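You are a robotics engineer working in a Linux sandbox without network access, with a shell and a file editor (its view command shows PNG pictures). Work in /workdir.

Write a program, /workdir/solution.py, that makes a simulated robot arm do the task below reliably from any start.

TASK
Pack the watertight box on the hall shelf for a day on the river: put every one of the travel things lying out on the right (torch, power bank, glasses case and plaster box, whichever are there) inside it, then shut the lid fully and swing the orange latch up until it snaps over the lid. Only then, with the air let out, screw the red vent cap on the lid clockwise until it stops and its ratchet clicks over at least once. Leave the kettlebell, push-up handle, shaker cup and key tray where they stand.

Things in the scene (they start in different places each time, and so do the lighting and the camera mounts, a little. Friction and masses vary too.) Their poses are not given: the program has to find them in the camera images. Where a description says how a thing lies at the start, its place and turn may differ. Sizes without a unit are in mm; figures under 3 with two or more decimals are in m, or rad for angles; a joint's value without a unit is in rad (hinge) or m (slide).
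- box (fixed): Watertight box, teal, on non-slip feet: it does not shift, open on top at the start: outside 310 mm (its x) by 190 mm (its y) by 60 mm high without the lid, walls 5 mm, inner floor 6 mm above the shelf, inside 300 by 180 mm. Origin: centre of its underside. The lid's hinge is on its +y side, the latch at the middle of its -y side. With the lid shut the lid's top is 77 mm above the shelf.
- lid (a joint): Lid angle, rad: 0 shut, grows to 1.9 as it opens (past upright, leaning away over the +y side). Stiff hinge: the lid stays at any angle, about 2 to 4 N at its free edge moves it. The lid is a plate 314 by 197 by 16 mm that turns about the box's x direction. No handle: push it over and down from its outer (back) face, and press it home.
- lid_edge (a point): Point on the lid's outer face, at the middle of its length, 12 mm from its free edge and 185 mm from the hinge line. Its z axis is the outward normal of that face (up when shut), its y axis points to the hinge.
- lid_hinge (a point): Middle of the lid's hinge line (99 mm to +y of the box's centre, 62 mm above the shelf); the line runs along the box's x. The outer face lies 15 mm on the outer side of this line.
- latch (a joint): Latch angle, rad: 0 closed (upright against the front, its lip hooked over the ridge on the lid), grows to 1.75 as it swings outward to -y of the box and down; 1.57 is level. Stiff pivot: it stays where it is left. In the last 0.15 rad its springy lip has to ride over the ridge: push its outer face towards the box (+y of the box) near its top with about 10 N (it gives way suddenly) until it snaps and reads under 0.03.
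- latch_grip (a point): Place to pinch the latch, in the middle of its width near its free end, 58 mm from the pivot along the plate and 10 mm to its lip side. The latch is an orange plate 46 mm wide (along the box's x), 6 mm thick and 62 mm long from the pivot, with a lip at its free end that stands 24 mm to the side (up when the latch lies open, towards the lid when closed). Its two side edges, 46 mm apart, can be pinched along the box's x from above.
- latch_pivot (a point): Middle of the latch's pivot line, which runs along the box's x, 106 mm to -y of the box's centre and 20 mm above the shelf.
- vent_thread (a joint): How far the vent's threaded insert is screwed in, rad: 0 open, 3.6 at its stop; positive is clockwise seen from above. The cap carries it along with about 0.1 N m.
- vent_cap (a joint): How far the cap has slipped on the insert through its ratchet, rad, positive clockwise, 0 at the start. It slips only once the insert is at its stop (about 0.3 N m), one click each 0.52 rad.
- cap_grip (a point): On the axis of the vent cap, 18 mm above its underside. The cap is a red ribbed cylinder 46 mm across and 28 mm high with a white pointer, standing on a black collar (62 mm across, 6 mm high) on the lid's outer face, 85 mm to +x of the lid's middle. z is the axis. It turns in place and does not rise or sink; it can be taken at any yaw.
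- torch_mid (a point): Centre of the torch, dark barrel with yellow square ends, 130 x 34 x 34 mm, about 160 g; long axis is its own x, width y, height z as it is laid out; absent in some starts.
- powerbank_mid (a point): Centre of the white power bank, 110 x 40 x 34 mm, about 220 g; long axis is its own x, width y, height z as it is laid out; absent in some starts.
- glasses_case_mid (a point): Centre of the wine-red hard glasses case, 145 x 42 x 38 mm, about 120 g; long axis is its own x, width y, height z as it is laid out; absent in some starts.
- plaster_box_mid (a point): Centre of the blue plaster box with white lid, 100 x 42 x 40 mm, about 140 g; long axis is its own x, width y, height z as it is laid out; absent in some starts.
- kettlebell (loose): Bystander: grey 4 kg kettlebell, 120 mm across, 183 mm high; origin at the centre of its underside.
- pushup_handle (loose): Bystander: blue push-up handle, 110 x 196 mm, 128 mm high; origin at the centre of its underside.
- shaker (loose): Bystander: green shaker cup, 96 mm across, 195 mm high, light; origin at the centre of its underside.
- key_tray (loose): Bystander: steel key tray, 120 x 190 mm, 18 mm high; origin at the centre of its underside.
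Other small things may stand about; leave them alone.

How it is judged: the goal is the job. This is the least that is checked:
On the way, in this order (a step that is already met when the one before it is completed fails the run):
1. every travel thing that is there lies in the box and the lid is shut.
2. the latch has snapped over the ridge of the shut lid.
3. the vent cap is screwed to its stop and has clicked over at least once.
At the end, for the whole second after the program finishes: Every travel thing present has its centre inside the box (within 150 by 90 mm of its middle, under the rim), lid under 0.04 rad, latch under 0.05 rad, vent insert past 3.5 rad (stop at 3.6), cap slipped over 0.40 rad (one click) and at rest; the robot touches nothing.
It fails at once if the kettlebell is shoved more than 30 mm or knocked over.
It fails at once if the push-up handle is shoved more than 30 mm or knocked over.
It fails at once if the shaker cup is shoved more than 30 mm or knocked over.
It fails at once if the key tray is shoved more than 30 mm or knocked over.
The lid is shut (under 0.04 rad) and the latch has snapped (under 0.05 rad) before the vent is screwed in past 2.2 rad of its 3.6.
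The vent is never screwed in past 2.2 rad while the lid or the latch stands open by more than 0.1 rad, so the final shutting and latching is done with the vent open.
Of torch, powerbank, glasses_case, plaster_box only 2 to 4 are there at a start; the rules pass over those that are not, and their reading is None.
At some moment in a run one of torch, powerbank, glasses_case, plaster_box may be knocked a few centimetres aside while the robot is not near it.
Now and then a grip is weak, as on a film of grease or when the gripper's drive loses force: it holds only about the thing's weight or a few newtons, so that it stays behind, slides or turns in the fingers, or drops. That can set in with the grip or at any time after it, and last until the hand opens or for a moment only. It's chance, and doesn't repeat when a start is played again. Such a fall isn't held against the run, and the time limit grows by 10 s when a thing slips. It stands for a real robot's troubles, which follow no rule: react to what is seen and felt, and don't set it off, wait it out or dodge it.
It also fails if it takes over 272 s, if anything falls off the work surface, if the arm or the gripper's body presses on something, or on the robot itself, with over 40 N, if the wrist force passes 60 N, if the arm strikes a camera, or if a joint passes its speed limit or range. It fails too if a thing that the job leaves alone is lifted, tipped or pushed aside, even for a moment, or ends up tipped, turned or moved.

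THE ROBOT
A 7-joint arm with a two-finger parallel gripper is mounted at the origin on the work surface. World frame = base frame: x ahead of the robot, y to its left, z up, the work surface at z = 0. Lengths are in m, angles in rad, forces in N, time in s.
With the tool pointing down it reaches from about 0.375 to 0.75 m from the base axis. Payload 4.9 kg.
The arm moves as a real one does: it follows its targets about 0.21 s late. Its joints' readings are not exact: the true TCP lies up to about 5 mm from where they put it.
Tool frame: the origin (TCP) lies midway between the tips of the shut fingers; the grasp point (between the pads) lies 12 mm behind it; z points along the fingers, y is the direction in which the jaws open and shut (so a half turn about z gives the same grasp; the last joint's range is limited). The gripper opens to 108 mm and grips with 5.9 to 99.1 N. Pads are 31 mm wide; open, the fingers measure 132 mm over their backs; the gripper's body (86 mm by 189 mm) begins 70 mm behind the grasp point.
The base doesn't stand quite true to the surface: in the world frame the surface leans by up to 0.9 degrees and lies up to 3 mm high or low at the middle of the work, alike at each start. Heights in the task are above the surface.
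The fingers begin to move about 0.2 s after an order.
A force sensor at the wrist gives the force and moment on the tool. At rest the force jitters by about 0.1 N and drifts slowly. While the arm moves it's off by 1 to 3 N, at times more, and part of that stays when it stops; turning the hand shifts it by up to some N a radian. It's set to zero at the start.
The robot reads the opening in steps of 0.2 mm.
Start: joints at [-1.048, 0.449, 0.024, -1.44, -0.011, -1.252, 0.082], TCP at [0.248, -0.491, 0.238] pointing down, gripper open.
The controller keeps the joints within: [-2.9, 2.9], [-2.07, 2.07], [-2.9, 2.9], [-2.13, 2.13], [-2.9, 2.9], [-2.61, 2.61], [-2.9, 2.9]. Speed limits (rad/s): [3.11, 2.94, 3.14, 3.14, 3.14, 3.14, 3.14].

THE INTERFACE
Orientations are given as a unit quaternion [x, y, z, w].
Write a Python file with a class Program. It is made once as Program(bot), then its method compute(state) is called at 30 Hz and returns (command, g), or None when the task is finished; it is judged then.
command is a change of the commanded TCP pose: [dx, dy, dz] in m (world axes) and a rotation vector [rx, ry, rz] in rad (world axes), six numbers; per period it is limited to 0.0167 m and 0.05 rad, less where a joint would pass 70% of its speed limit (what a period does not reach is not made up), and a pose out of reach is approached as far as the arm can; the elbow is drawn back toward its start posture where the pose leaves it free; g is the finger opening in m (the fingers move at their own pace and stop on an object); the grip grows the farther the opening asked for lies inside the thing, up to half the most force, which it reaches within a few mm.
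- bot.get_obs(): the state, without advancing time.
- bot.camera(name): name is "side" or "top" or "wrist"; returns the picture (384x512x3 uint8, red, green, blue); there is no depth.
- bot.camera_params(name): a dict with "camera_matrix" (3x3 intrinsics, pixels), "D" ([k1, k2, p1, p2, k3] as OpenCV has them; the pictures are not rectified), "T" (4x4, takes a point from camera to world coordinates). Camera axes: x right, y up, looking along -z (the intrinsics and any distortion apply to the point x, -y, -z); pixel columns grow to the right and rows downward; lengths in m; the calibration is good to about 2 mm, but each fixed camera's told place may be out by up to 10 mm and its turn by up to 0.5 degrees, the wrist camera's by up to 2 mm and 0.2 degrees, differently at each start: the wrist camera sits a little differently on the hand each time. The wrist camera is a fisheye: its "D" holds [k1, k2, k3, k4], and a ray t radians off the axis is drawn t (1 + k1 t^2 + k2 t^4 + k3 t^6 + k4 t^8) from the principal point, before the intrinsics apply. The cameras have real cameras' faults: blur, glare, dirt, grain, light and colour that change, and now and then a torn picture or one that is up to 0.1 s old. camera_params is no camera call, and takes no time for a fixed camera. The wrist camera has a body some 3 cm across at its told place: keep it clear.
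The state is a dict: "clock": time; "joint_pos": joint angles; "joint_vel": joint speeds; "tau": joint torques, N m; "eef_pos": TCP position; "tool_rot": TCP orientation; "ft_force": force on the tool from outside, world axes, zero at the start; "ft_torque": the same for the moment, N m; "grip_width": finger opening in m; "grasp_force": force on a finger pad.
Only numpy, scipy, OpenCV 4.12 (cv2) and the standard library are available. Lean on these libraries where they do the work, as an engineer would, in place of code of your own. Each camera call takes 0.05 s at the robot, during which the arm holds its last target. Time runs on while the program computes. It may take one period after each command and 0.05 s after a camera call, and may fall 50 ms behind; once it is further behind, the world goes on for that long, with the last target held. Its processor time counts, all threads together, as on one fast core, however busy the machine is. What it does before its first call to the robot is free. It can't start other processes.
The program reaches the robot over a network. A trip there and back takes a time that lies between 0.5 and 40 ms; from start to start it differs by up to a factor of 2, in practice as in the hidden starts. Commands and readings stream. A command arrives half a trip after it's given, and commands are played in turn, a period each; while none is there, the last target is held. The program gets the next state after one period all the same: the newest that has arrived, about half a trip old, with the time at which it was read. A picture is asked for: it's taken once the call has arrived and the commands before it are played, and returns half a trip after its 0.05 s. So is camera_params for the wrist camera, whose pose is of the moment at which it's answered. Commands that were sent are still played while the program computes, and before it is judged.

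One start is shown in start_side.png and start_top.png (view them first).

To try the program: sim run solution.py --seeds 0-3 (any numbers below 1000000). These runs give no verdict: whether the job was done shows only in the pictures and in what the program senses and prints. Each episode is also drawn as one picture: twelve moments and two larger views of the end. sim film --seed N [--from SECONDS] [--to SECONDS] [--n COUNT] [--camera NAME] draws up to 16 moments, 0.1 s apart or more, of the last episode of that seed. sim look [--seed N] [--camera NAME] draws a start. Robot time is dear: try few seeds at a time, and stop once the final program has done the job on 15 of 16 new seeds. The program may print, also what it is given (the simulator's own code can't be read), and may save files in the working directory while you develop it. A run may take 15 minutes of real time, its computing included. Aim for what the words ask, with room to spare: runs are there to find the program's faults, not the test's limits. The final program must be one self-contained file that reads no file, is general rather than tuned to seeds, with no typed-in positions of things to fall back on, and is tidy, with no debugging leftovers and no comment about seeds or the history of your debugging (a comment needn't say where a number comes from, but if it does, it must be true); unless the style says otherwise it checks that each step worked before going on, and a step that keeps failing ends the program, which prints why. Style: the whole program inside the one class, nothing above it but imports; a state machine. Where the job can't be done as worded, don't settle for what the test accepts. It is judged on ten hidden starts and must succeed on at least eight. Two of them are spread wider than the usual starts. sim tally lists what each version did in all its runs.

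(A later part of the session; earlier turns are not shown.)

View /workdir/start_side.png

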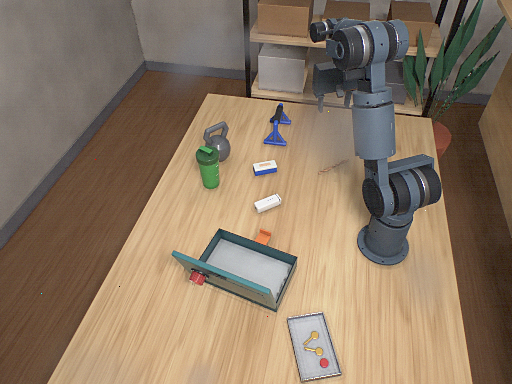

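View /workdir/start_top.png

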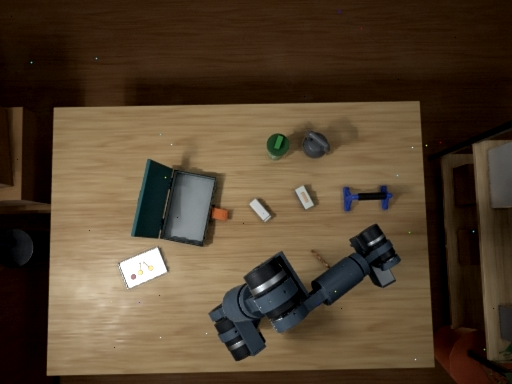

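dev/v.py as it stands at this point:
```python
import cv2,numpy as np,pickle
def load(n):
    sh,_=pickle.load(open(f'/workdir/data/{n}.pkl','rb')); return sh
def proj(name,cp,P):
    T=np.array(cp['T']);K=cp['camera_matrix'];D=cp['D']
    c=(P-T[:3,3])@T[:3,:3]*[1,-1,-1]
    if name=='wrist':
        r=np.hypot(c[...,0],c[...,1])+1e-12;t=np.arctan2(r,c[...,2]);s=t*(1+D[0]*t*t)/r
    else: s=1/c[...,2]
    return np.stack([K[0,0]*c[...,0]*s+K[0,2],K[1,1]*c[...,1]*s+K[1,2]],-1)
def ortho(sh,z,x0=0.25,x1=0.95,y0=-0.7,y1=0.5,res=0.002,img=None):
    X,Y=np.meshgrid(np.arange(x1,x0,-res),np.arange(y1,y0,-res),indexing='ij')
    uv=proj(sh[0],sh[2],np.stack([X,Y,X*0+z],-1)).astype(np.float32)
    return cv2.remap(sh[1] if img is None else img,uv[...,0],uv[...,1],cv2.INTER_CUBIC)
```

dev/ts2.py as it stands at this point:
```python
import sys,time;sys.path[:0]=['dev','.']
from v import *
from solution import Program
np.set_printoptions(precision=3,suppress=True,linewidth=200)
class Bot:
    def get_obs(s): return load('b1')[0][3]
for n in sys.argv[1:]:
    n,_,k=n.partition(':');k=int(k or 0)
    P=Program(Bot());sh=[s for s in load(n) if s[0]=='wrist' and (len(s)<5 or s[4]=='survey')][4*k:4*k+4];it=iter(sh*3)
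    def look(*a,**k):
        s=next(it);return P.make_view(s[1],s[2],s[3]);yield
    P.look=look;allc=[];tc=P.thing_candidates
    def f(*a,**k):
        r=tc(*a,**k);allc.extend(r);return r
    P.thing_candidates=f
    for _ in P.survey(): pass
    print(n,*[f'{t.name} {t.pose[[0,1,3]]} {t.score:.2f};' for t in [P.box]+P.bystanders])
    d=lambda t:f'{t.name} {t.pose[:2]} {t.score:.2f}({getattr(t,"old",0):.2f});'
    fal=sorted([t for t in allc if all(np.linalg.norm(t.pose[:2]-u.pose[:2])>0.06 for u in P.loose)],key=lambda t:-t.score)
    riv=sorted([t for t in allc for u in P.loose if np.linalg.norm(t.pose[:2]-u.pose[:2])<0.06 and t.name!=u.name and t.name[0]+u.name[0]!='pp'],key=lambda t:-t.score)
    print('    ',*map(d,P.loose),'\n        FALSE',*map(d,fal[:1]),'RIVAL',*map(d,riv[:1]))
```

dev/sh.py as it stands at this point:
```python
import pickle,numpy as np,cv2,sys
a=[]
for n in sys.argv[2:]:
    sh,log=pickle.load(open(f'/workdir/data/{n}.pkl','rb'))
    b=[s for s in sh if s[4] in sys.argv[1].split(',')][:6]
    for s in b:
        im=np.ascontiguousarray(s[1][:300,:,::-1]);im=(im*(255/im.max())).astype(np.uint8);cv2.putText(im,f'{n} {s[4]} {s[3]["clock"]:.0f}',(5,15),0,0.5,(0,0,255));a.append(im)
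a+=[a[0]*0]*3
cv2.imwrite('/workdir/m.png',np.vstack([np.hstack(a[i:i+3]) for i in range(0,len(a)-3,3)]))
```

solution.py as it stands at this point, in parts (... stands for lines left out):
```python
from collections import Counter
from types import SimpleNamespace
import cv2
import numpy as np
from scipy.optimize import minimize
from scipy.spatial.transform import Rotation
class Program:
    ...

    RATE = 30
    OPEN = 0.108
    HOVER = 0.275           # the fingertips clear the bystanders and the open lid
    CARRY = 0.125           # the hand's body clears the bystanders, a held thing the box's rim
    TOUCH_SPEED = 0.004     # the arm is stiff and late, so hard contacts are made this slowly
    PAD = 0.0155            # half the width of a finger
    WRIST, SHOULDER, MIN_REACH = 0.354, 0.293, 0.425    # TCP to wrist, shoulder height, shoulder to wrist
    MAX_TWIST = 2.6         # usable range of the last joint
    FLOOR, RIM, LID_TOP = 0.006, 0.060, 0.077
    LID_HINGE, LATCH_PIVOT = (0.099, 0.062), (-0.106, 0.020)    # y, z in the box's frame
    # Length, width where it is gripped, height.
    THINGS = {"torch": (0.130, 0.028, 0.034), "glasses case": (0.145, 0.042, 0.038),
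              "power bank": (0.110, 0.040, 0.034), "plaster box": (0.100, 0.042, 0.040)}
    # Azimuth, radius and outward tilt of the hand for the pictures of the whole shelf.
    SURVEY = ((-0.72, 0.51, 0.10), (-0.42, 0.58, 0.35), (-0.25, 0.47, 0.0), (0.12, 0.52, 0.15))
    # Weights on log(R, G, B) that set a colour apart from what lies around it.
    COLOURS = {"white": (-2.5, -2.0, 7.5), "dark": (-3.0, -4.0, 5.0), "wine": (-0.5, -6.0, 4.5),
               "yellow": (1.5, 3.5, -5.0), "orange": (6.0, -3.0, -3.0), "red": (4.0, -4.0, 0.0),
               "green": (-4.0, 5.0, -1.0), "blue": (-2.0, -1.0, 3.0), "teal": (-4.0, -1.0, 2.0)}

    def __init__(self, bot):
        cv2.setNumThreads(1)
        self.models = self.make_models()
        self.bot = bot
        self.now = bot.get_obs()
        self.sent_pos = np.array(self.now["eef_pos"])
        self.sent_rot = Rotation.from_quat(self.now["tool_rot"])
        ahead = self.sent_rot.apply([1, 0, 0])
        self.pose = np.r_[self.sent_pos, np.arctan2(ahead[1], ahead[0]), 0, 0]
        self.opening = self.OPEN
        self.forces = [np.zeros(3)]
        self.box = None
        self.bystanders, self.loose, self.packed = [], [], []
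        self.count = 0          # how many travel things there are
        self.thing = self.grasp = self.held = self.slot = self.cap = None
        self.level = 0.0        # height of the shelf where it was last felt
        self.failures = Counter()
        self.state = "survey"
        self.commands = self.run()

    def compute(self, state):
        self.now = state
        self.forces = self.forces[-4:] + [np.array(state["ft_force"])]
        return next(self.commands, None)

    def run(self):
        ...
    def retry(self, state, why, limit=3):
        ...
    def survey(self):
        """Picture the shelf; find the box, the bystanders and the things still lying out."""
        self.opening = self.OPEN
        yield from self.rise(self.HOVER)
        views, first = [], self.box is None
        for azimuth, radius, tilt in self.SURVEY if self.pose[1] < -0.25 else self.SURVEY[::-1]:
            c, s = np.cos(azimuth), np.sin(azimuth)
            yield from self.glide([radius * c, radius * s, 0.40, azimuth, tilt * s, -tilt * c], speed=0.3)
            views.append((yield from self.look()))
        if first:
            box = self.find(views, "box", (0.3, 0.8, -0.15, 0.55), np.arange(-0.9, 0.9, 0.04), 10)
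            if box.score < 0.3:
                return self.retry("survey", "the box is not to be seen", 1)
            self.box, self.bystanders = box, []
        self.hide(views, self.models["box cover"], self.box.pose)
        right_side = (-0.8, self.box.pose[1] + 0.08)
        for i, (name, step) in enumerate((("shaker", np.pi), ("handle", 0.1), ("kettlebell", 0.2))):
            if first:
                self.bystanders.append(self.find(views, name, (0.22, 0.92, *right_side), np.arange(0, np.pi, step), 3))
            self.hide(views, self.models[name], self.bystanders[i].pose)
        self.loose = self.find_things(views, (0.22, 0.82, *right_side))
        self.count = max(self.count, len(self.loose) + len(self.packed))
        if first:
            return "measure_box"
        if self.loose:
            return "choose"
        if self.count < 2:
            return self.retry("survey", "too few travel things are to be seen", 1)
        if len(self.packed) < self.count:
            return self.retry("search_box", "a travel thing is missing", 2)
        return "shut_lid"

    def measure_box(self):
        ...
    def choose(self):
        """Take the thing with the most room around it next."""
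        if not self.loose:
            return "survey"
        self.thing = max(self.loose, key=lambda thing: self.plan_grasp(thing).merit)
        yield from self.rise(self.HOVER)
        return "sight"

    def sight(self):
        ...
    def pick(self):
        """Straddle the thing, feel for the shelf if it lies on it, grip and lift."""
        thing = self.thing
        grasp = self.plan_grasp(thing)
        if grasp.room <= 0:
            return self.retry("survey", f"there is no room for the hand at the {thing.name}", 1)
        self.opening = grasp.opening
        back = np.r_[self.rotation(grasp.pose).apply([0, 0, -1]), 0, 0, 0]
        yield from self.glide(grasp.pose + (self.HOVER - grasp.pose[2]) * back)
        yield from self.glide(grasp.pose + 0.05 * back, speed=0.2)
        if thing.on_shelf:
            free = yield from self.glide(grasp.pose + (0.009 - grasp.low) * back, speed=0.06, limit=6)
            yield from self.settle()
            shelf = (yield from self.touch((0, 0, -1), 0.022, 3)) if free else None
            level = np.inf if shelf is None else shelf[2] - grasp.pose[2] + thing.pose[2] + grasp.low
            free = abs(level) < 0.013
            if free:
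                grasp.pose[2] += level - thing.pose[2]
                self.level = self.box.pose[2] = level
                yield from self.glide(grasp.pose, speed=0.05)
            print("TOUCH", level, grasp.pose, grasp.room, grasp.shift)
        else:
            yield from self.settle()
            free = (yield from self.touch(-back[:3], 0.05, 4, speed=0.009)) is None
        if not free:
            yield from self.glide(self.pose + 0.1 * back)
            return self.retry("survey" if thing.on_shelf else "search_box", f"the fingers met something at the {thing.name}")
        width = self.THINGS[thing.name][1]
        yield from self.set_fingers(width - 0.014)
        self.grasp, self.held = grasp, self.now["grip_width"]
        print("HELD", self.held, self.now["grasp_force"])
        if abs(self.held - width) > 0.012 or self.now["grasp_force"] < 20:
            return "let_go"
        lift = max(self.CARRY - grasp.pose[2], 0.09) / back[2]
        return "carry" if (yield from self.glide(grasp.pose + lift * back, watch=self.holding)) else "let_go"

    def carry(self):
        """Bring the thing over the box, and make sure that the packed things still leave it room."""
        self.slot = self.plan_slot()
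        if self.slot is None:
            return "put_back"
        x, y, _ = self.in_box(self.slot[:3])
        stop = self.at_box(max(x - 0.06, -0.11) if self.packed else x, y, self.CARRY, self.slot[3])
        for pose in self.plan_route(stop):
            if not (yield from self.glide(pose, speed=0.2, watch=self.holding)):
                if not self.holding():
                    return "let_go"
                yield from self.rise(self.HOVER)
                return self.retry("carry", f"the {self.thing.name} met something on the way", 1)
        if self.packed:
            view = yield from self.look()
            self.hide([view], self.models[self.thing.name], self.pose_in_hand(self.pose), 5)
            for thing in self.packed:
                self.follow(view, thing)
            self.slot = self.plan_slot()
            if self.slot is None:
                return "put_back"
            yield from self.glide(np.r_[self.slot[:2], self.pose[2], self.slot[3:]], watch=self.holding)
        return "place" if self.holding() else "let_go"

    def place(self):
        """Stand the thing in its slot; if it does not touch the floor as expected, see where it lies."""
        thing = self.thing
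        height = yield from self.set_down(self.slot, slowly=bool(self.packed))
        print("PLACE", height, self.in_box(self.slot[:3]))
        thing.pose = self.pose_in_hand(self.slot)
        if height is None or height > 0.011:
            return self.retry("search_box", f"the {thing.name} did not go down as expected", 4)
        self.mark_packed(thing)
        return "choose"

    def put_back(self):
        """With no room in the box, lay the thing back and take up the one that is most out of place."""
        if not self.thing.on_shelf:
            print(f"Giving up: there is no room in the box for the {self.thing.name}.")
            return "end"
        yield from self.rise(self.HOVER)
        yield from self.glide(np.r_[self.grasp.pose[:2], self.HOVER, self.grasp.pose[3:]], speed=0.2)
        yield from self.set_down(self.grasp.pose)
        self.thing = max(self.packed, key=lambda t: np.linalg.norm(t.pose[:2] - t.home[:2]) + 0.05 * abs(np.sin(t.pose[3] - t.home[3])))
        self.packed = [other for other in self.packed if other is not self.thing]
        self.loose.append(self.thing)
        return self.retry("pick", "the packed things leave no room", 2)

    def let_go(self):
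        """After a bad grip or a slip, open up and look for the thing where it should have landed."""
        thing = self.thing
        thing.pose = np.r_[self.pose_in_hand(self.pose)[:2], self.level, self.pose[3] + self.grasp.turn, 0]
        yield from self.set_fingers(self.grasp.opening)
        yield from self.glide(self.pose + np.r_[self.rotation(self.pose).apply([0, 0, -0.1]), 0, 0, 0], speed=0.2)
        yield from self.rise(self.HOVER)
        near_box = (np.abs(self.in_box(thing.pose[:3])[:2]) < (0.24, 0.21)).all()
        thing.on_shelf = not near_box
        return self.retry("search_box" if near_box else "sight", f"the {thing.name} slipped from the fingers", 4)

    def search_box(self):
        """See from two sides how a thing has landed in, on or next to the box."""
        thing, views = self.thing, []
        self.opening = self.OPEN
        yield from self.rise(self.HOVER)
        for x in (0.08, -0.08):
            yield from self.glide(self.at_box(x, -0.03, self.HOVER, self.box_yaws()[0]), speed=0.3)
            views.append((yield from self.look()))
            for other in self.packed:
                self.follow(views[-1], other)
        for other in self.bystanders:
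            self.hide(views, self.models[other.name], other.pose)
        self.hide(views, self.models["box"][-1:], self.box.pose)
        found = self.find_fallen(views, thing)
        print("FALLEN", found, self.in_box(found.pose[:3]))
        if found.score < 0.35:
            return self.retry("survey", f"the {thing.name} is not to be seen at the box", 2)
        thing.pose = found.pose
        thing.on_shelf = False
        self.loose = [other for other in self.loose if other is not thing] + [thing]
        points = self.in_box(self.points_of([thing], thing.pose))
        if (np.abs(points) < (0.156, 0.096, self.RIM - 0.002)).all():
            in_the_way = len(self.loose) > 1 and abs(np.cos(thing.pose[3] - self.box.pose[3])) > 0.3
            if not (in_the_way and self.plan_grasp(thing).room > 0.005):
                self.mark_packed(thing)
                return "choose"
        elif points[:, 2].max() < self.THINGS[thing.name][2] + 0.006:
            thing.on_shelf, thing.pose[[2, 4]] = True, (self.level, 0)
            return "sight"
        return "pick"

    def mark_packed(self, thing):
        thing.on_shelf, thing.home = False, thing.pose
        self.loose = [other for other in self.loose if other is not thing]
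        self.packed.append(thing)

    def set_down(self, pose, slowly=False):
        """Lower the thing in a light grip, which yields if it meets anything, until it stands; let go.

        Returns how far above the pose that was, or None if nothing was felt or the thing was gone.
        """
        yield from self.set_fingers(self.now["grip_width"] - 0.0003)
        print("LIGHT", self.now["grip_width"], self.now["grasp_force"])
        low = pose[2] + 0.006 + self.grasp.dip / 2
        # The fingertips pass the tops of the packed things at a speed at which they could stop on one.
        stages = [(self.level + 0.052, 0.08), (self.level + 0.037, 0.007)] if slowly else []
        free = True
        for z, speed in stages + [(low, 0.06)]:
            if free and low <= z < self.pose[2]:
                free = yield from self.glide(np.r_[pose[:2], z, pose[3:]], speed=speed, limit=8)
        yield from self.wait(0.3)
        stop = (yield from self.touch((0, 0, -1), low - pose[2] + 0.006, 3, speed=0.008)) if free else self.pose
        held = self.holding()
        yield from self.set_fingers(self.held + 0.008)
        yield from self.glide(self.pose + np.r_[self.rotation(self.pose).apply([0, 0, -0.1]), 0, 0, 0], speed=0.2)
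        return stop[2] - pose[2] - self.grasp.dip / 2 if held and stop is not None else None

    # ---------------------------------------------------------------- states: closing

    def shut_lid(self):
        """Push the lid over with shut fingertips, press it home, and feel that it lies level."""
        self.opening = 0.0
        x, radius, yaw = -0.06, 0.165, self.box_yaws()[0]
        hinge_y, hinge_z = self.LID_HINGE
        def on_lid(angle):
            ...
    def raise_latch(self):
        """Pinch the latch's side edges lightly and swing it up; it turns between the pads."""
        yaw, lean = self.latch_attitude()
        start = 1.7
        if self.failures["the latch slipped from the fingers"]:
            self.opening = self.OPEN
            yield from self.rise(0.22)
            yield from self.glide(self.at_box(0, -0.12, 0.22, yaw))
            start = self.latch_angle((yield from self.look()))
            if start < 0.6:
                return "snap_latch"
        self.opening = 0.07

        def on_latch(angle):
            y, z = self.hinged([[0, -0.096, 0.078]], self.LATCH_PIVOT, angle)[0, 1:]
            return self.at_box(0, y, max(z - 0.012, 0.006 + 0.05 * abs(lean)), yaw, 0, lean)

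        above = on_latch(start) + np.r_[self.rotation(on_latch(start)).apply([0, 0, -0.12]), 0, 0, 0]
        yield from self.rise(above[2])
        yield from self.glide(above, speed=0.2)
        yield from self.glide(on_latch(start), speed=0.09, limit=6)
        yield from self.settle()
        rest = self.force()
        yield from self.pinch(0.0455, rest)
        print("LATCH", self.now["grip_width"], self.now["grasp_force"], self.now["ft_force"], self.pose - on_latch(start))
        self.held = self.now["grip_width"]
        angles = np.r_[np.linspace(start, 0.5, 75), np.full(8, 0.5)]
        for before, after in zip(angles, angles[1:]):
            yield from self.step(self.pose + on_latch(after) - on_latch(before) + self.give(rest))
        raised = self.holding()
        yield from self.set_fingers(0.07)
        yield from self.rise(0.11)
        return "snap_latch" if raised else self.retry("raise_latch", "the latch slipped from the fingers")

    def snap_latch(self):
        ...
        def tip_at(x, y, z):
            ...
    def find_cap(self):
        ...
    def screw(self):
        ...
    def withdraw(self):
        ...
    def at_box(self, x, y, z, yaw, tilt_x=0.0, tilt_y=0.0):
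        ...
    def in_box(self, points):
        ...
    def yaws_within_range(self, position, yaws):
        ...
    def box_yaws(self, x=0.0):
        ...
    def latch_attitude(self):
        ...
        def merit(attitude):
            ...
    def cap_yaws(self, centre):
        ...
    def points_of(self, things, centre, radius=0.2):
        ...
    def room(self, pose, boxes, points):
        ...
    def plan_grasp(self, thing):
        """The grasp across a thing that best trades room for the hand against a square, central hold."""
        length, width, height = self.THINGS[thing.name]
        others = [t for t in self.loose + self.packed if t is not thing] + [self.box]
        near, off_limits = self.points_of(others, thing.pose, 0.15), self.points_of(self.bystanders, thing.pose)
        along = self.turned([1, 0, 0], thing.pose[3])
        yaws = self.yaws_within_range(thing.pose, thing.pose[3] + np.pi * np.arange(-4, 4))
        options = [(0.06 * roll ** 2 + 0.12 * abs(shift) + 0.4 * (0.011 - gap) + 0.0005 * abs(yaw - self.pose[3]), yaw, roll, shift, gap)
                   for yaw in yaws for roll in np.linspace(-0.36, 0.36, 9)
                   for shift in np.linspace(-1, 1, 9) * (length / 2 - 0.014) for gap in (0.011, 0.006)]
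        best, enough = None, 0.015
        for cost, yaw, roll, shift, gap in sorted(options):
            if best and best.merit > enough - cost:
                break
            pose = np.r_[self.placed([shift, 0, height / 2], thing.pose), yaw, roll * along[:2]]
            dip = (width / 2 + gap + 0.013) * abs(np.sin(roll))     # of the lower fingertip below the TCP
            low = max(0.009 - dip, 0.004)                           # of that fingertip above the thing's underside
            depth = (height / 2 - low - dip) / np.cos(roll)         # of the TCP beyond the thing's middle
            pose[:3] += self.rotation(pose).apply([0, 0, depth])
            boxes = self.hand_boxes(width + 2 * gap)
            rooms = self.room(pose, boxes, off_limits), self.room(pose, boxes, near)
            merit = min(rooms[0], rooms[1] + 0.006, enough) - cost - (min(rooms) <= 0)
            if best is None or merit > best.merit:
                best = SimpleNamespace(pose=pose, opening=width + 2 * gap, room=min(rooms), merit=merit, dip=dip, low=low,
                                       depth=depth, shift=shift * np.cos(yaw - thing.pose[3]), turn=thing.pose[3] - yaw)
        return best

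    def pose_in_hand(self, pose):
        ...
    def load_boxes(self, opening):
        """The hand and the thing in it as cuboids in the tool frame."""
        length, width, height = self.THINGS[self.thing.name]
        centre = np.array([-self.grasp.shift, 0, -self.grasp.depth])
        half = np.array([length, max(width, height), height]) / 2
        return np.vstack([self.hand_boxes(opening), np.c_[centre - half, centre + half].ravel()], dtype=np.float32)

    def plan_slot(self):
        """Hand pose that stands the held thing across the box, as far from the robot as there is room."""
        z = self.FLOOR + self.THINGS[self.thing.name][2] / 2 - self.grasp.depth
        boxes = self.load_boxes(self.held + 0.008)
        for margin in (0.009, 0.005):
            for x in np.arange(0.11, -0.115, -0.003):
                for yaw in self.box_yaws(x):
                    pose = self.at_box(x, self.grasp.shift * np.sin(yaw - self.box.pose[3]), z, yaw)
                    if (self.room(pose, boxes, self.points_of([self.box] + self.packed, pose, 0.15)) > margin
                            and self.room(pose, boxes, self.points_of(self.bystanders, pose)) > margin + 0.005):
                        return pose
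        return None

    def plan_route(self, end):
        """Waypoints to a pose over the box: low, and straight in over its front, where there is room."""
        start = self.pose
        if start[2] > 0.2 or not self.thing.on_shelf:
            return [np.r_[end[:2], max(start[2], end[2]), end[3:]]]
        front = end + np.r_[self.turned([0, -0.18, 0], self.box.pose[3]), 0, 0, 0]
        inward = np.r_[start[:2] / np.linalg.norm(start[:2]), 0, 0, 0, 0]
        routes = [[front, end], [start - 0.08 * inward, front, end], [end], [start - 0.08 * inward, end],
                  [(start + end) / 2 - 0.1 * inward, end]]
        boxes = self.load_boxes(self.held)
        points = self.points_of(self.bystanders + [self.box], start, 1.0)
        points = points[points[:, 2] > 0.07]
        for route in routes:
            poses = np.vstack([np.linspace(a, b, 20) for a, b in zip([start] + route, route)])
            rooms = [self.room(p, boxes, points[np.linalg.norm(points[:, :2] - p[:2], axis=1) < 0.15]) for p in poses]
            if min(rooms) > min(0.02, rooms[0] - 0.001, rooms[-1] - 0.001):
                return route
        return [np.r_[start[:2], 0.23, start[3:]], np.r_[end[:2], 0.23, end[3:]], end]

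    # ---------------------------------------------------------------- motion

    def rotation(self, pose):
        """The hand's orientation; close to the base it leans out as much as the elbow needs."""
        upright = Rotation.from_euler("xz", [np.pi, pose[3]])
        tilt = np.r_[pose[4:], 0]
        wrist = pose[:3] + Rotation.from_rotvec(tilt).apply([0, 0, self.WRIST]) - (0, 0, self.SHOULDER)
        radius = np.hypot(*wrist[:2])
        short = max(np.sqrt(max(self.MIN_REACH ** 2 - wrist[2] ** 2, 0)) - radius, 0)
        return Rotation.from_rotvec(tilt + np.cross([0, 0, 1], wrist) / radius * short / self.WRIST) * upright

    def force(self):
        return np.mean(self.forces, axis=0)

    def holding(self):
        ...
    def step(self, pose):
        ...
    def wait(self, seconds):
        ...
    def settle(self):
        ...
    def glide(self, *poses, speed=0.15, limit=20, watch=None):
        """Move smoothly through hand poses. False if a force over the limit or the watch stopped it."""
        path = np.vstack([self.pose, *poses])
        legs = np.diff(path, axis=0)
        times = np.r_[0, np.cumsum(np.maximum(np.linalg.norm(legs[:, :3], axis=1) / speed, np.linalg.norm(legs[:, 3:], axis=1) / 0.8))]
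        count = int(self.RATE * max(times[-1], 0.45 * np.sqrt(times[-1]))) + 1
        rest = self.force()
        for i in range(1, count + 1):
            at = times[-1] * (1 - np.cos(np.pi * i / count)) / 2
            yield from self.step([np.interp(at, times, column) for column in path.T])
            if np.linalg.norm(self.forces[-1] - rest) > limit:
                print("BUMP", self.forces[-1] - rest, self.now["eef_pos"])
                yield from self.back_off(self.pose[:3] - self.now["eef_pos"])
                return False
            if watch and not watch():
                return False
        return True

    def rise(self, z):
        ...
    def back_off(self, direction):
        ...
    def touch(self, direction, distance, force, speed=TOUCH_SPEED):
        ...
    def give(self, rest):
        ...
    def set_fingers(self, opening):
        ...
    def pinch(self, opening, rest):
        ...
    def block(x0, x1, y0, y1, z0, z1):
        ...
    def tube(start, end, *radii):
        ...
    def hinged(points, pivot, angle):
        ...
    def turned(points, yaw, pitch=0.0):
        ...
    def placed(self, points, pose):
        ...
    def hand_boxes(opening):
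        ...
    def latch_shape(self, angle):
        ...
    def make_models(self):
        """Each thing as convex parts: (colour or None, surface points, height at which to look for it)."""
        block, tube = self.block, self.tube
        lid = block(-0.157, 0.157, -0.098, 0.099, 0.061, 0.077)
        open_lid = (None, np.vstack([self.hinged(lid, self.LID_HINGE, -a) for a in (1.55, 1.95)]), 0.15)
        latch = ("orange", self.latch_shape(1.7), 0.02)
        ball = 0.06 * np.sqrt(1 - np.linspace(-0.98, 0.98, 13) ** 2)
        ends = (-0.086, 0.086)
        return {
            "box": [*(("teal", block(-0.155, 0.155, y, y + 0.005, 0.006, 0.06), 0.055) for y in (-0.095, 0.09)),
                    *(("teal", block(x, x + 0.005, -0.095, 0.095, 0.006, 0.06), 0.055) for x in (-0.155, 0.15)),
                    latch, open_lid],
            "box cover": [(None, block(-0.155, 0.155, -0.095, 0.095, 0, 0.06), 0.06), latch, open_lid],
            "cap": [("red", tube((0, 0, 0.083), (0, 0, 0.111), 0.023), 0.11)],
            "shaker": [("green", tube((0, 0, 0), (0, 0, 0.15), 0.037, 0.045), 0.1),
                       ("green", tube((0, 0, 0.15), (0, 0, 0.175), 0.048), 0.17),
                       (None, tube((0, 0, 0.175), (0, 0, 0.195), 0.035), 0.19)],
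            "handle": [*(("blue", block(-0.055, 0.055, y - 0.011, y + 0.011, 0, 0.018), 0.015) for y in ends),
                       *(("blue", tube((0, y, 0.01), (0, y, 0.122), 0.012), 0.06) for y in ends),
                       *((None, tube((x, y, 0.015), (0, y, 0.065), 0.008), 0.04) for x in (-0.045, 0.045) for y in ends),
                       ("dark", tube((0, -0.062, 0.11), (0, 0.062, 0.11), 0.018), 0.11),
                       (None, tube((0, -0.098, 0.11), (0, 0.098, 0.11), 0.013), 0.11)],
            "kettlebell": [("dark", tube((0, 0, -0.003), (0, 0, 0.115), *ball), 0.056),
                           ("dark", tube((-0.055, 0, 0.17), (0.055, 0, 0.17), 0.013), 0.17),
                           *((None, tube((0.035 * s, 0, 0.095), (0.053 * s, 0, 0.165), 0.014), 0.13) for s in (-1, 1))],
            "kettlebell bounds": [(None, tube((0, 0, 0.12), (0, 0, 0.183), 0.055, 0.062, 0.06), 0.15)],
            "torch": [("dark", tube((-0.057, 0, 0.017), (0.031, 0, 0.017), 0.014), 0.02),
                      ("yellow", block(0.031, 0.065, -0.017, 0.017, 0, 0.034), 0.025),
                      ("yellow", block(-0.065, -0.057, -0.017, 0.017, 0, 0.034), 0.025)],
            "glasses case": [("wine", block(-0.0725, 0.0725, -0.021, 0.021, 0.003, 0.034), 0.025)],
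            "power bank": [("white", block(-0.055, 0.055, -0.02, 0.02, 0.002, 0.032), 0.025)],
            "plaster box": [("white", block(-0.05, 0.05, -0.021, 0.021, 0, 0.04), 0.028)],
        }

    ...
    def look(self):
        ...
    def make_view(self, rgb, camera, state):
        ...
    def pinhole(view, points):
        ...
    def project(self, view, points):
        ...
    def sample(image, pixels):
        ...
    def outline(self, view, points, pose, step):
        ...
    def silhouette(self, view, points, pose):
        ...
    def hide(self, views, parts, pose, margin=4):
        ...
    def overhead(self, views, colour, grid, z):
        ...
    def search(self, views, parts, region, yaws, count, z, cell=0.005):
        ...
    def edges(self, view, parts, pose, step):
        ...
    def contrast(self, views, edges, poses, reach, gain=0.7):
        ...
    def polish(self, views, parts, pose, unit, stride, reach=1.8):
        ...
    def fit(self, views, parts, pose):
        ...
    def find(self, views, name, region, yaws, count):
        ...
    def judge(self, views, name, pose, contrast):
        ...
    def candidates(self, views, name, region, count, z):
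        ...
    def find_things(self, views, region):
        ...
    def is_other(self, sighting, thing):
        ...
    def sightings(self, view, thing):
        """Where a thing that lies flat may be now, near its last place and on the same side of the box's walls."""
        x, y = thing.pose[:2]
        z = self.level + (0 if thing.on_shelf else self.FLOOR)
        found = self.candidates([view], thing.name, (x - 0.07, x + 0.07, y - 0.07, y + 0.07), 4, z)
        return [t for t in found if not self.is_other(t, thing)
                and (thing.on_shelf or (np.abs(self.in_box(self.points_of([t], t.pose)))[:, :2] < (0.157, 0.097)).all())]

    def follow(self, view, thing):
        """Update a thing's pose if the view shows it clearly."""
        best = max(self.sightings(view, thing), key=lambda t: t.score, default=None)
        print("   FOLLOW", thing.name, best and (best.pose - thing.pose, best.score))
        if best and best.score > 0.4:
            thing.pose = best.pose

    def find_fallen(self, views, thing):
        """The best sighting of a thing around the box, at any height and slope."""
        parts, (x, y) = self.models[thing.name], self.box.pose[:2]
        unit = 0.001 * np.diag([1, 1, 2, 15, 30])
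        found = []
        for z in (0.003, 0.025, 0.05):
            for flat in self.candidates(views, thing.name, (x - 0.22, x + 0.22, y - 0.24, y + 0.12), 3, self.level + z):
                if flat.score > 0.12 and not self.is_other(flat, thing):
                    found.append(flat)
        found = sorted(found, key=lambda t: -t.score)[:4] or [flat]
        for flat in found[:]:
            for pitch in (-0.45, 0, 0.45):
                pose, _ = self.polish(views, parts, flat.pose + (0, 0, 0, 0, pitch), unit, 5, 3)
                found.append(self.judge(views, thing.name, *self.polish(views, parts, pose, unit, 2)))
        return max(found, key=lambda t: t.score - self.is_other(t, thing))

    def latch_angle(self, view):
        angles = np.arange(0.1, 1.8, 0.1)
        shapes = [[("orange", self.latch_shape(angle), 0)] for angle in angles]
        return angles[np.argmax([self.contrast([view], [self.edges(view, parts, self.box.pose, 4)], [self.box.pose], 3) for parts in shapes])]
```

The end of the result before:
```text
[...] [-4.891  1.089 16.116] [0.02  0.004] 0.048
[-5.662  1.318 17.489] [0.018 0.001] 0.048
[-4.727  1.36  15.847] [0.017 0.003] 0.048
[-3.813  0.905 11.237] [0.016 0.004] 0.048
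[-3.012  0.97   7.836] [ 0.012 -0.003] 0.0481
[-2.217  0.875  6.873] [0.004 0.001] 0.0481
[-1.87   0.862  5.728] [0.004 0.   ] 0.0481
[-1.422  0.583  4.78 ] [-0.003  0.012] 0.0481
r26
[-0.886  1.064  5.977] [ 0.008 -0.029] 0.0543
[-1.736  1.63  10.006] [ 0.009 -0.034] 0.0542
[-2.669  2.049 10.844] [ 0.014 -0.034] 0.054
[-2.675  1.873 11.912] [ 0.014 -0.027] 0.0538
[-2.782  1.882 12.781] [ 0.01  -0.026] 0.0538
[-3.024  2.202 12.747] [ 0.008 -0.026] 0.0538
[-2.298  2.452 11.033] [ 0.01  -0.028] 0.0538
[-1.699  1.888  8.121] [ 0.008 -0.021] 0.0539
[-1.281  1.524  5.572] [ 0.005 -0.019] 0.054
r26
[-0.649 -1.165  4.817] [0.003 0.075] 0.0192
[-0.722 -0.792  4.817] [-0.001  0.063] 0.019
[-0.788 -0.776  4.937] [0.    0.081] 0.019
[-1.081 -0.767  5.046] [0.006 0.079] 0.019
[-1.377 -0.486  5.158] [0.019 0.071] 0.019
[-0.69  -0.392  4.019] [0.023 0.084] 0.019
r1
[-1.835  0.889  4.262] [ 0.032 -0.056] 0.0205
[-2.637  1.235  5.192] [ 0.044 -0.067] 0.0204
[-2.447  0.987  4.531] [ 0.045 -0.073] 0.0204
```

```bash
cd /workdir; python3 - <<'E'
s=open('solution.py').read()
def rep(a,b,n=1):
    global s
    assert s.count(a)>=1,a
    s=s.replace(a,b)
def between(a,b,new):
    global s
    i=s.index(a);j=s.index(b,i);s=s[:i]+new+s[j:]
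rep("    WRIST, SHOULDER, MIN_REACH = 0.354, 0.293, 0.425    # TCP to wrist, shoulder height, shoulder to wrist\n",
"    SENSOR, WRIST, SHOULDER = 0.213, 0.354, 0.293   # TCP to force sensor, TCP to wrist, shoulder height\n    REACH = (0.425, 0.765)  # usable distances from shoulder to wrist\n")
rep('''close to the base it leans out as much as the elbow needs''','''at the ends of the arm's reach it leans as much as the elbow needs''')
rep("short = max(np.sqrt(max(self.MIN_REACH ** 2 - wrist[2] ** 2, 0)) - radius, 0)","short = np.clip(radius, *np.sqrt(np.maximum(np.square(self.REACH) - wrist[2] ** 2, 0))) - radius")
rep("self.forces = [np.zeros(3)]","self.loads = np.zeros((5, 6))       # the latest forces and moments at the wrist")
rep('''self.forces = self.forces[-4:] + [np.array(state["ft_force"])]''','''self.loads = np.vstack([self.loads[1:], np.r_[state["ft_force"], state["ft_torque"]]])''')
rep("np.mean(self.forces, axis=0)","self.loads[:, :3].mean(0)")
rep("self.forces[-1]","self.loads[-1, :3]")
rep("        rest = self.force()\n        for i in range(1, count + 1):","        rest = self.loads.mean(0)\n        for i in range(1, count + 1):")
rep('''            if np.linalg.norm(self.loads[-1, :3] - rest) > limit:
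                print("BUMP", self.loads[-1, :3] - rest, self.now["eef_pos"])
''','''            self.bump = self.loads[-1] - rest
            if np.linalg.norm(self.bump[:3]) > limit:
                print("BUMP", self.bump, self.now["eef_pos"])
''')
rep("self.slot = self.cap = None","self.slot = self.cap = self.bump = None\n        self.felt = []          # places in the box where the fingers met something")
rep("key=lambda thing: self.plan_grasp(thing).merit)",'key=lambda t: self.plan_grasp(t).merit - 0.002 * (self.models[t.name][0][0] == "white"))')
rep("Take the thing with the most room around it next.","Take the thing with the most room around it next; dark ones first, as they show better in the box.")
between("    def carry","    def put_back",'''    def carry(self):
        """Bring the thing over the box."""
        self.slot = self.plan_slot()
        if self.slot is None:
            return "put_back"
        for pose in self.plan_route(np.r_[self.slot[:2], self.CARRY, self.slot[3:]]):
            if not (yield from self.glide(pose, speed=0.2, watch=self.holding)):
                if not self.holding():
                    return "let_go"
                yield from self.rise(self.HOVER)
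                return self.retry("carry", f"the {self.thing.name} met something on the way", 1)
        return "check_slot" if self.neighbours() else "place"

    def check_slot(self):
        """Look past the held thing at its neighbours to be, which may have been knocked aside."""
        x, y, _ = self.in_box(self.slot[:3])
        for side in (1, -1):
            things = [t for t in self.neighbours() if side * (self.in_box(t.pose[:3])[0] - x) > 0]
            if things:
                yield from self.glide(self.at_box(np.clip(x - 0.04 * side, -0.11, 0.11), y, self.pose[2] - self.level, self.pose[3]))
                view = yield from self.look()
                if not self.holding():
                    return "let_go"
                self.hide([view], self.models[self.thing.name], self.pose_in_hand(self.pose), 5)
                for thing in things:
                    self.follow(view, thing)
        self.slot = self.plan_slot()
        if self.slot is None:
            return "put_back"
        return "place" if (yield from self.glide(np.r_[self.slot[:2], self.pose[2], self.slot[3:]], watch=self.holding)) else "let_go"

    def place(self):
        """Stand the thing in its slot; if it does not touch the floor as expected, see where it lies."""
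        thing, slot = self.thing, self.slot
        height = yield from self.lower(slot, slowly=bool(self.neighbours()))
        print("PLACE", height, self.in_box(self.slot[:3]))
        if height is not None and height > 0.015 and self.neighbours() and len(self.felt) < 3:
            force, moment = self.bump[:3], self.bump[3:]
            across, along, _ = self.turned(np.cross(force, moment) / force[2] ** 2, -self.box.pose[3])
            across -= self.SENSOR * self.turned(force, -self.box.pose[3])[0] / force[2]
            print("FELT", across)
            if abs(across) > 0.008:
                self.felt.append(self.placed([self.in_box(slot[:3])[0] + 0.03 * np.sign(across), 0, 0.04], self.box.pose))
                yield from self.rise(self.CARRY)
                yield from self.set_fingers(self.held - 0.01)
                return self.retry("check_slot", "something lies in the way in the box")
        yield from self.release()
        thing.pose = self.pose_in_hand(slot)
        if height is None or height > 0.012:
            return self.retry("search_box", f"the {thing.name} did not go down as expected")
        self.mark_packed(thing)
        return "choose"

''')
rep('''        yield from self.set_down(self.grasp.pose)
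''','''        yield from self.lower(self.grasp.pose)
        yield from self.release()
        self.felt = []
''')
rep('''        yield from self.set_fingers(self.grasp.opening)
        yield from self.glide(self.pose + np.r_[self.rotation(self.pose).apply([0, 0, -0.1]), 0, 0, 0], speed=0.2)
''','''        yield from self.release(self.grasp.opening)
''')
between("    def set_down","    # ---------------------------------------------------------------- states: closing",'''    def lower(self, pose, slowly=False):
        """Lower the thing to a hand pose in a light grip, which yields if it meets anything.

        Returns how far above the pose it came to stand, or None if nothing was felt or the thing is gone.
        """
        yield from self.set_fingers(self.now["grip_width"] - 0.0003)
        print("LIGHT", self.now["grip_width"], self.now["grasp_force"])
        expected = pose[2] + self.grasp.dip / 2
        # The fingertips pass the tops of the packed things at a speed at which they could stop on one.
        stages = [(self.level + 0.052, 0.08), (self.level + 0.038, 0.007)] if slowly else []
        for z, speed in stages + [(expected + 0.007, 0.07)]:
            if expected < z < self.pose[2] and not (yield from self.glide(np.r_[pose[:2], z, pose[3:]], speed=speed, limit=8)):
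                return self.pose[2] - expected if self.holding() else None
        yield from self.wait(0.3)
        stop = yield from self.touch((0, 0, -1), 0.014, 3, speed=0.008)
        return stop[2] - expected if stop is not None and self.holding() else None

    def release(self, opening=None):
        """Open just enough to free the thing and draw the hand back along its fingers."""
        yield from self.set_fingers(opening or self.held + 0.008)
        yield from self.glide(self.pose + np.r_[self.rotation(self.pose).apply([0, 0, -0.1]), 0, 0, 0], speed=0.2)

''')
rep("dip = (width / 2 + gap + 0.013) * abs(np.sin(roll))     # of","dip = np.abs(self.rotation(pose).as_matrix()[2, :2]) @ (self.PAD, width / 2 + gap + 0.013)  # of")
rep("merit = min(rooms[0], rooms[1] + 0.006, enough) - cost -","merit = min(rooms[0], rooms[1] + 0.006, enough) - cost - max(dip - 0.018, 0) -")
between("    def plan_slot","    def plan_route",'''    def plan_slot(self):
        """Hand pose that stands the held thing across the box, or None if there is no room.

        The first thing goes to the far end and the others as far from the packed ones as they can,
        but the third of four goes as far from the robot as there is room, to leave some for the last.
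        """
        z = self.FLOOR + self.THINGS[self.thing.name][2] / 2 - self.grasp.depth
        boxes = self.load_boxes(self.held + 0.008)
        fixed, off_limits = self.points_of([self.box], self.box.pose, 0.3), self.points_of(self.bystanders, self.box.pose, 0.35)
        packed = np.vstack([self.points_of(self.packed, self.box.pose), *self.felt])
        tight = len(self.packed) == 2 and self.count == 4
        best, best_merit = None, -np.inf
        for x in np.arange(0.114, -0.115, -0.004):
            for yaw in sorted(self.box_yaws(x), key=lambda yaw: np.sin(yaw - self.box.pose[3])):
                pose = self.at_box(x, self.grasp.shift * np.sin(yaw - self.box.pose[3]), z, yaw)
                near = fixed[np.linalg.norm(fixed[:, :2] - pose[:2], axis=1) < 0.14]
                spacing = self.room(pose, boxes, packed)
                room = min(spacing, self.room(pose, boxes, near), self.room(pose, boxes, off_limits) - 0.005)
                if room > 0.004:
                    merit = min(room, 0.009 if self.count == 4 else 0.013) * 100 + (x if tight else spacing + 0.01 * x)
                    if merit > best_merit:
                        best, best_merit = pose, merit
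                    if room > 0.009:
                        break
        return best

    def neighbours(self):
        """The packed things that a knock could have brought into the slot."""
        return [thing for thing in self.packed if np.linalg.norm(thing.pose[:2] - self.slot[:2]) < 0.15]

''')
rep("for yaw in sorted(self.box_yaws(x), key=lambda yaw: np.sin(yaw - self.box.pose[3])):","for yaw in self.box_yaws(x):")
rep('''(x - 0.07, x + 0.07, y - 0.07, y + 0.07), 4, z)
''','''(x - 0.07, x + 0.07, y - 0.07, y + 0.07), 4 if thing.on_shelf else 8, z)
        found.append(self.judge([view], thing.name, *self.fit([view], self.models[thing.name], np.r_[x, y, z, thing.pose[3], 0])))
''')
rep('''        return [t for t in found if not self.is_other(t, thing)
                and (thing.on_shelf or (np.abs(self.in_box(self.points_of([t], t.pose)))[:, :2] < (0.157, 0.097)).all())]
''','''        return [t for t in found if not self.is_other(t, thing) and (thing.on_shelf or self.lies_inside(t))]

    def lies_inside(self, thing):
        points = self.in_box(self.points_of([thing], thing.pose))
        return (np.abs(points) < (0.157, 0.105, self.RIM - 0.002)).all()
''')
rep('''        points = self.in_box(self.points_of([thing], thing.pose))
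        if (np.abs(points) < (0.156, 0.096, self.RIM - 0.002)).all():
''','''        if self.lies_inside(thing):
''')
rep("elif points[:, 2].max() < self.THINGS[thing.name][2] + 0.006:","elif self.points_of([thing], thing.pose)[:, 2].max() < self.level + self.THINGS[thing.name][2] + 0.006:")
between("    def find_fallen","    def latch_angle",'''    def find_fallen(self, views, thing):
        """The best sighting of a thing around the box: flat on a floor, or clearly better at another height or slope."""
        parts, (x, y) = self.models[thing.name], self.box.pose[:2]
        region, unit = (x - 0.22, x + 0.22, y - 0.24, y + 0.12), 0.001 * np.diag([1, 1, 2, 15, 30])
        flat, raised = (self.candidates(views, thing.name, region, count, self.level + z) for z, count in ((0.004, 12), (0.04, 6)))
        starts = sorted(flat + raised, key=lambda t: self.is_other(t, thing) - t.score)[:4]
        for start in starts:
            for pitch in (-0.45, 0, 0.45):
                pose, _ = self.polish(views, parts, start.pose + (0, 0, 0, 0, pitch), unit, 5, 3)
                raised.append(self.judge(views, thing.name, *self.polish(views, parts, pose, unit, 2)))
        for sighting in raised:
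            sighting.score -= 0.06
        for sighting in flat + raised:
            sighting.score -= self.is_other(sighting, thing) + 0.3 * self.clashes(sighting)
        return max(flat + raised, key=lambda t: t.score)

    def clashes(self, thing):
        """Whether a thing would reach well into the shelf, a wall or a packed thing."""
        length, width, height = self.THINGS[thing.name]
        points = self.points_of([self.box] + self.packed, thing.pose, 0.09) - thing.pose[:3]
        local = points @ self.turned(np.eye(3), *thing.pose[3:]).T - (0, 0, height / 2)
        inside = (np.abs(local) < np.array([length, width, height]) / 2 - 0.007).all(1).any()
        return inside or self.points_of([thing], thing.pose)[:, 2].min() < self.level - 0.012

''')
open('solution.py','w').write(s)
E
cat > dev/tf.py <<'E'
import sys,time;sys.path[:0]=['dev','.']
from v import *
from solution import Program
from types import SimpleNamespace as N
np.set_printoptions(precision=3,suppress=True,linewidth=200)
class Bot:
    def get_obs(s): return load('b1')[0][3]
def setup(s):
    P=Program(Bot());P.box=N(name='box',pose=s[5]);P.level=s[5][2];P.packed=[N(name=n,pose=p.copy(),on_shelf=False) for n,p in s[6]];return P
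ims=[]
def draw(P,s,things):
    v=P.make_view(*s[1:4]);im=np.ascontiguousarray(s[1][:300,:,::-1]);im=(im*(255/im.max())).astype(np.uint8)
    for t,c in things:
        for _,pts,_ in P.models[t.name]:
            for u in P.project(v,P.placed(P.outline(v,pts,t.pose,3),t.pose)): cv2.circle(im,(int(round(u[0])),int(round(u[1]))),0,c,-1)
    ims.append(im)
for a in sys.argv[1:]:
    n,k,name=a.split(':');sh=load(n)
    if name=='c':
        s=[s for s in sh if s[4] in('carry','check_slot')][int(k)];P=setup(s);v=P.make_view(*s[1:4]);v.free[130:,205:305]=0
        for t in P.packed: P.follow(v,t)
        draw(P,s,[(t,(0,255,0)) for t in P.packed]);continue
    S=[s for s in sh if s[4]=='search_box'][2*int(k):][:2];P=setup(S[0]);V=[P.make_view(*s[1:4]) for s in S];t0=time.time()
    for v in V:
        for t in P.packed: P.follow(v,t)
    P.hide(V,P.models['box'][-1:],P.box.pose)
    f=P.find_fallen(V,N(name=name));print(a,f.score,P.in_box(f.pose[:3]),f.pose[3:],P.lies_inside(f),time.time()-t0)
    for s in S: draw(P,s,[(t,(0,255,0)) for t in P.packed]+[(f,(0,0,255))])
ims+=[ims[0]*0]*3
cv2.imwrite('/workdir/m.png',np.vstack([np.hstack(ims[i:i+3]) for i in range(0,len(ims)-3,3)]))
E
python3 dev/tf.py r1:0:c "r1:0:plaster box" r26:0:c r26:1:c r26:2:c "r26:0:power bank"
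```

View /workdir/m.png

```text
   FOLLOW glasses case (array([-0.011,  0.013,  0.002, -0.082,  0.   ]), np.float64(0.3470085290478352))
   FOLLOW glasses case (array([-0.02 ,  0.018,  0.002, -0.039,  0.   ]), np.float64(0.48110410281234617))
   FOLLOW glasses case (array([0.011, 0.001, 0.   , 0.019, 0.   ]), np.float64(0.5121429987755521))
r1:0:plaster box 0.6074301624177343 [ 0.037 -0.002  0.004] [1.68 0.  ] True 0.7706811428070068
   FOLLOW torch (array([-0.042, -0.054,  0.002, -4.71 ,  0.   ]), np.float64(0.34064858851707347))
   FOLLOW torch (array([-0.034, -0.026,  0.001,  0.011,  0.   ]), np.float64(0.6038761071569834))
   FOLLOW glasses case (array([-0.028, -0.005, -0.   ,  3.042,  0.   ]), np.float64(0.4352198587044215))
   FOLLOW torch (array([ 0.   , -0.002, -0.001, -0.014,  0.   ]), np.float64(0.6135858178086877))
   FOLLOW glasses case (array([-0.023, -0.006, -0.002,  3.081,  0.   ]), np.float64(0.45831741915422797))
   FOLLOW power bank (array([-0.034, -0.07 ,  0.009, -1.481,  0.001]), np.float64(0.3340507377371161))
   FOLLOW torch (array([-0.001, -0.   ,  0.   ,  0.021,  0.   ]), np.float64(0.5111086704595074))
   FOLLOW glasses case (array([-0.012, -0.008, -0.   ,  3.177,  0.   ]), np.float64(0.27975560090449114))
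   FOLLOW torch (array([ 0.002,  0.002,  0.   , -0.007,  0.   ]), np.float64(0.5294566367090021))
   FOLLOW glasses case (array([-0.027, -0.006, -0.   ,  3.04 ,  0.   ]), np.float64(0.4866720558111404))
r26:0:power bank 0.5299554260373527 [ 0.021 -0.232  0.004] [0.389 0.   ] False 1.0078294277191162
```

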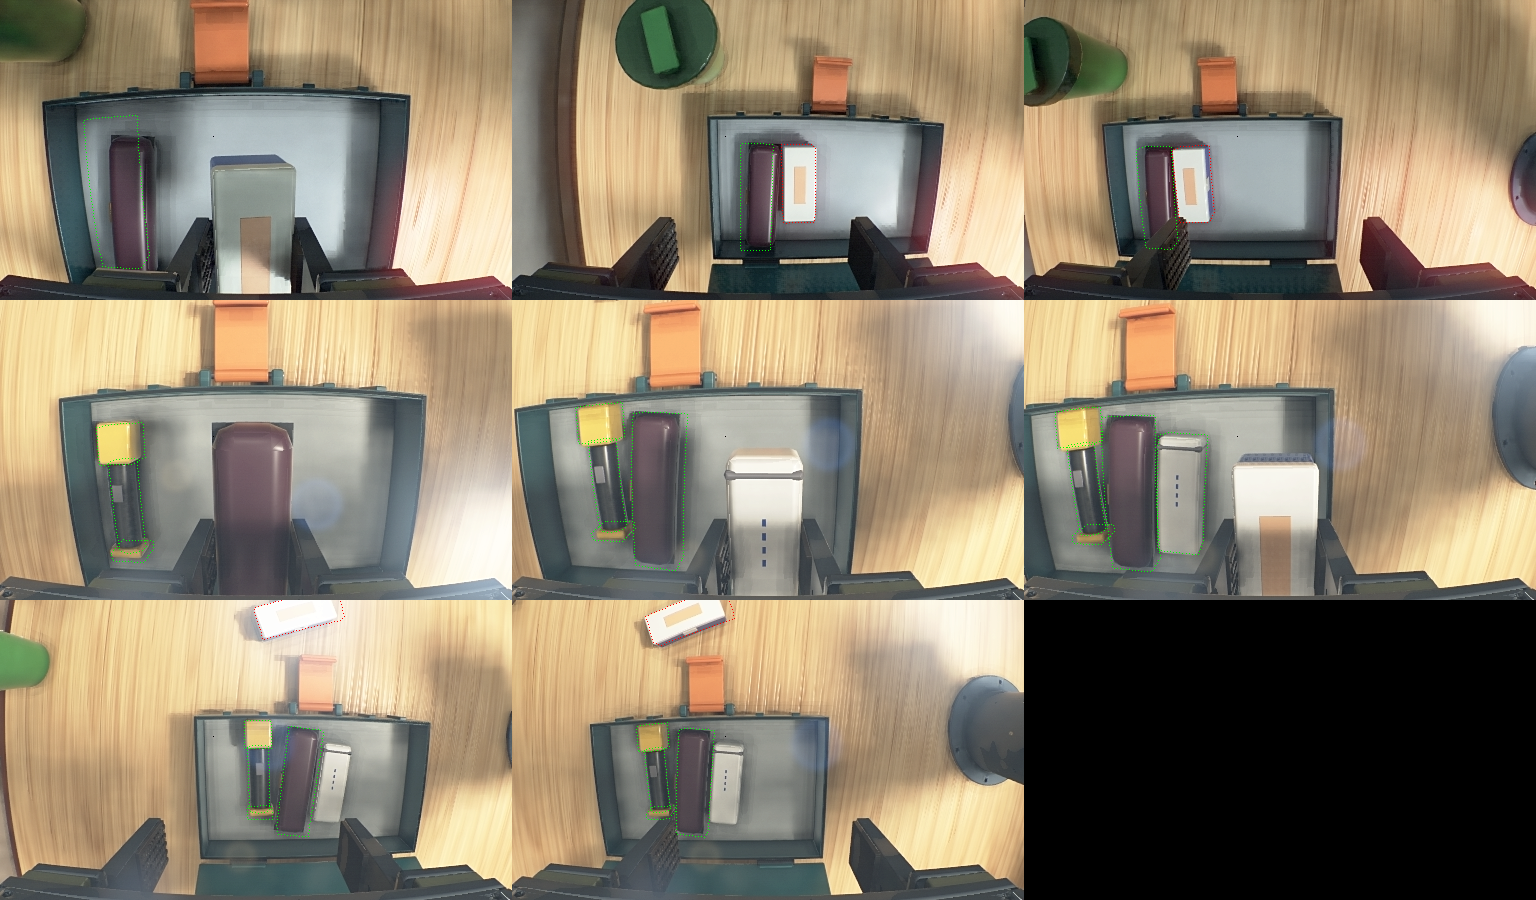

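```bash
cd /workdir; python3 - <<'E'
s=open('solution.py').read()
s=s.replace('"wine": (-0.5, -6.0, 4.5)','"wine": (3.0, -9.0, 5.0)')
s=s.replace('''[("wine", block(-0.0725, 0.0725, -0.021, 0.021, 0.003, 0.034), 0.025)]''','''[("wine", np.vstack([block(-0.072, 0.072, -0.02, 0.02, 0.008, 0.028),
                                                 block(-0.068, 0.068, -0.012, 0.012, 0, 0.038)]), 0.025)]''')
s=s.replace('''[("white", block(-0.055, 0.055, -0.02, 0.02, 0.002, 0.032), 0.025)]''','''[("white", np.vstack([block(-0.054, 0.054, -0.02, 0.02, 0.004, 0.03),
                                                block(-0.052, 0.052, -0.016, 0.016, 0, 0.034)]), 0.025)]''')
s=s.replace('(0.031, 0, 0.017), 0.014)','(0.031, 0, 0.017), 0.013)').replace('"torch": (0.130, 0.028','"torch": (0.130, 0.026')
open('solution.py','w').write(s)
E
python3 dev/tf.py r1:0:c "r1:0:plaster box" r26:0:c r26:1:c r26:2:c; python3 dev/ts2.py b0 b24 b35 b18 b22 b1 b8 b15 b20 b23 b26 b29 | grep -v shaker | sed 's/(0.00)//g'
```

View /workdir/m.png

```text
   FOLLOW glasses case (array([-0.017,  0.018,  0.002, -0.1  ,  0.   ]), np.float64(0.48834596520971896))
   FOLLOW glasses case (array([-0.017,  0.015,  0.002, -0.068,  0.   ]), np.float64(0.49669568301598066))
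   FOLLOW glasses case (array([0.003, 0.003, 0.   , 0.054, 0.   ]), np.float64(0.6265828866165524))
r1:0:plaster box 0.6074301624177343 [ 0.037 -0.002  0.004] [1.68 0.  ] True 0.7361087799072266
   FOLLOW torch (array([ 0.003, -0.002,  0.002, -0.017,  0.   ]), np.float64(0.4359455044025657))
   FOLLOW torch (array([-0.034, -0.026,  0.001,  0.02 ,  0.   ]), np.float64(0.6486515641789259))
   FOLLOW glasses case (array([-0.026, -0.025, -0.   ,  3.094,  0.   ]), np.float64(0.2022131522187243))
   FOLLOW torch (array([ 0.   , -0.002, -0.001, -0.006,  0.   ]), np.float64(0.6514688293677169))
   FOLLOW glasses case (array([-0.026, -0.006, -0.002,  3.043,  0.   ]), np.float64(0.5327487992493131))
   FOLLOW power bank (array([-0.002,  0.014,  0.009,  0.008,  0.001]), np.float64(0.40759545830978994))
Traceback (most recent call last):
  File "/workdir/dev/ts2.py", line 12, in <module>
    P.look=look;allc=[];tc=P.thing_candidates
                           ^^^^^^^^^^^^^^^^^^
AttributeError: 'Program' object has no attribute 'thing_candidates'
```

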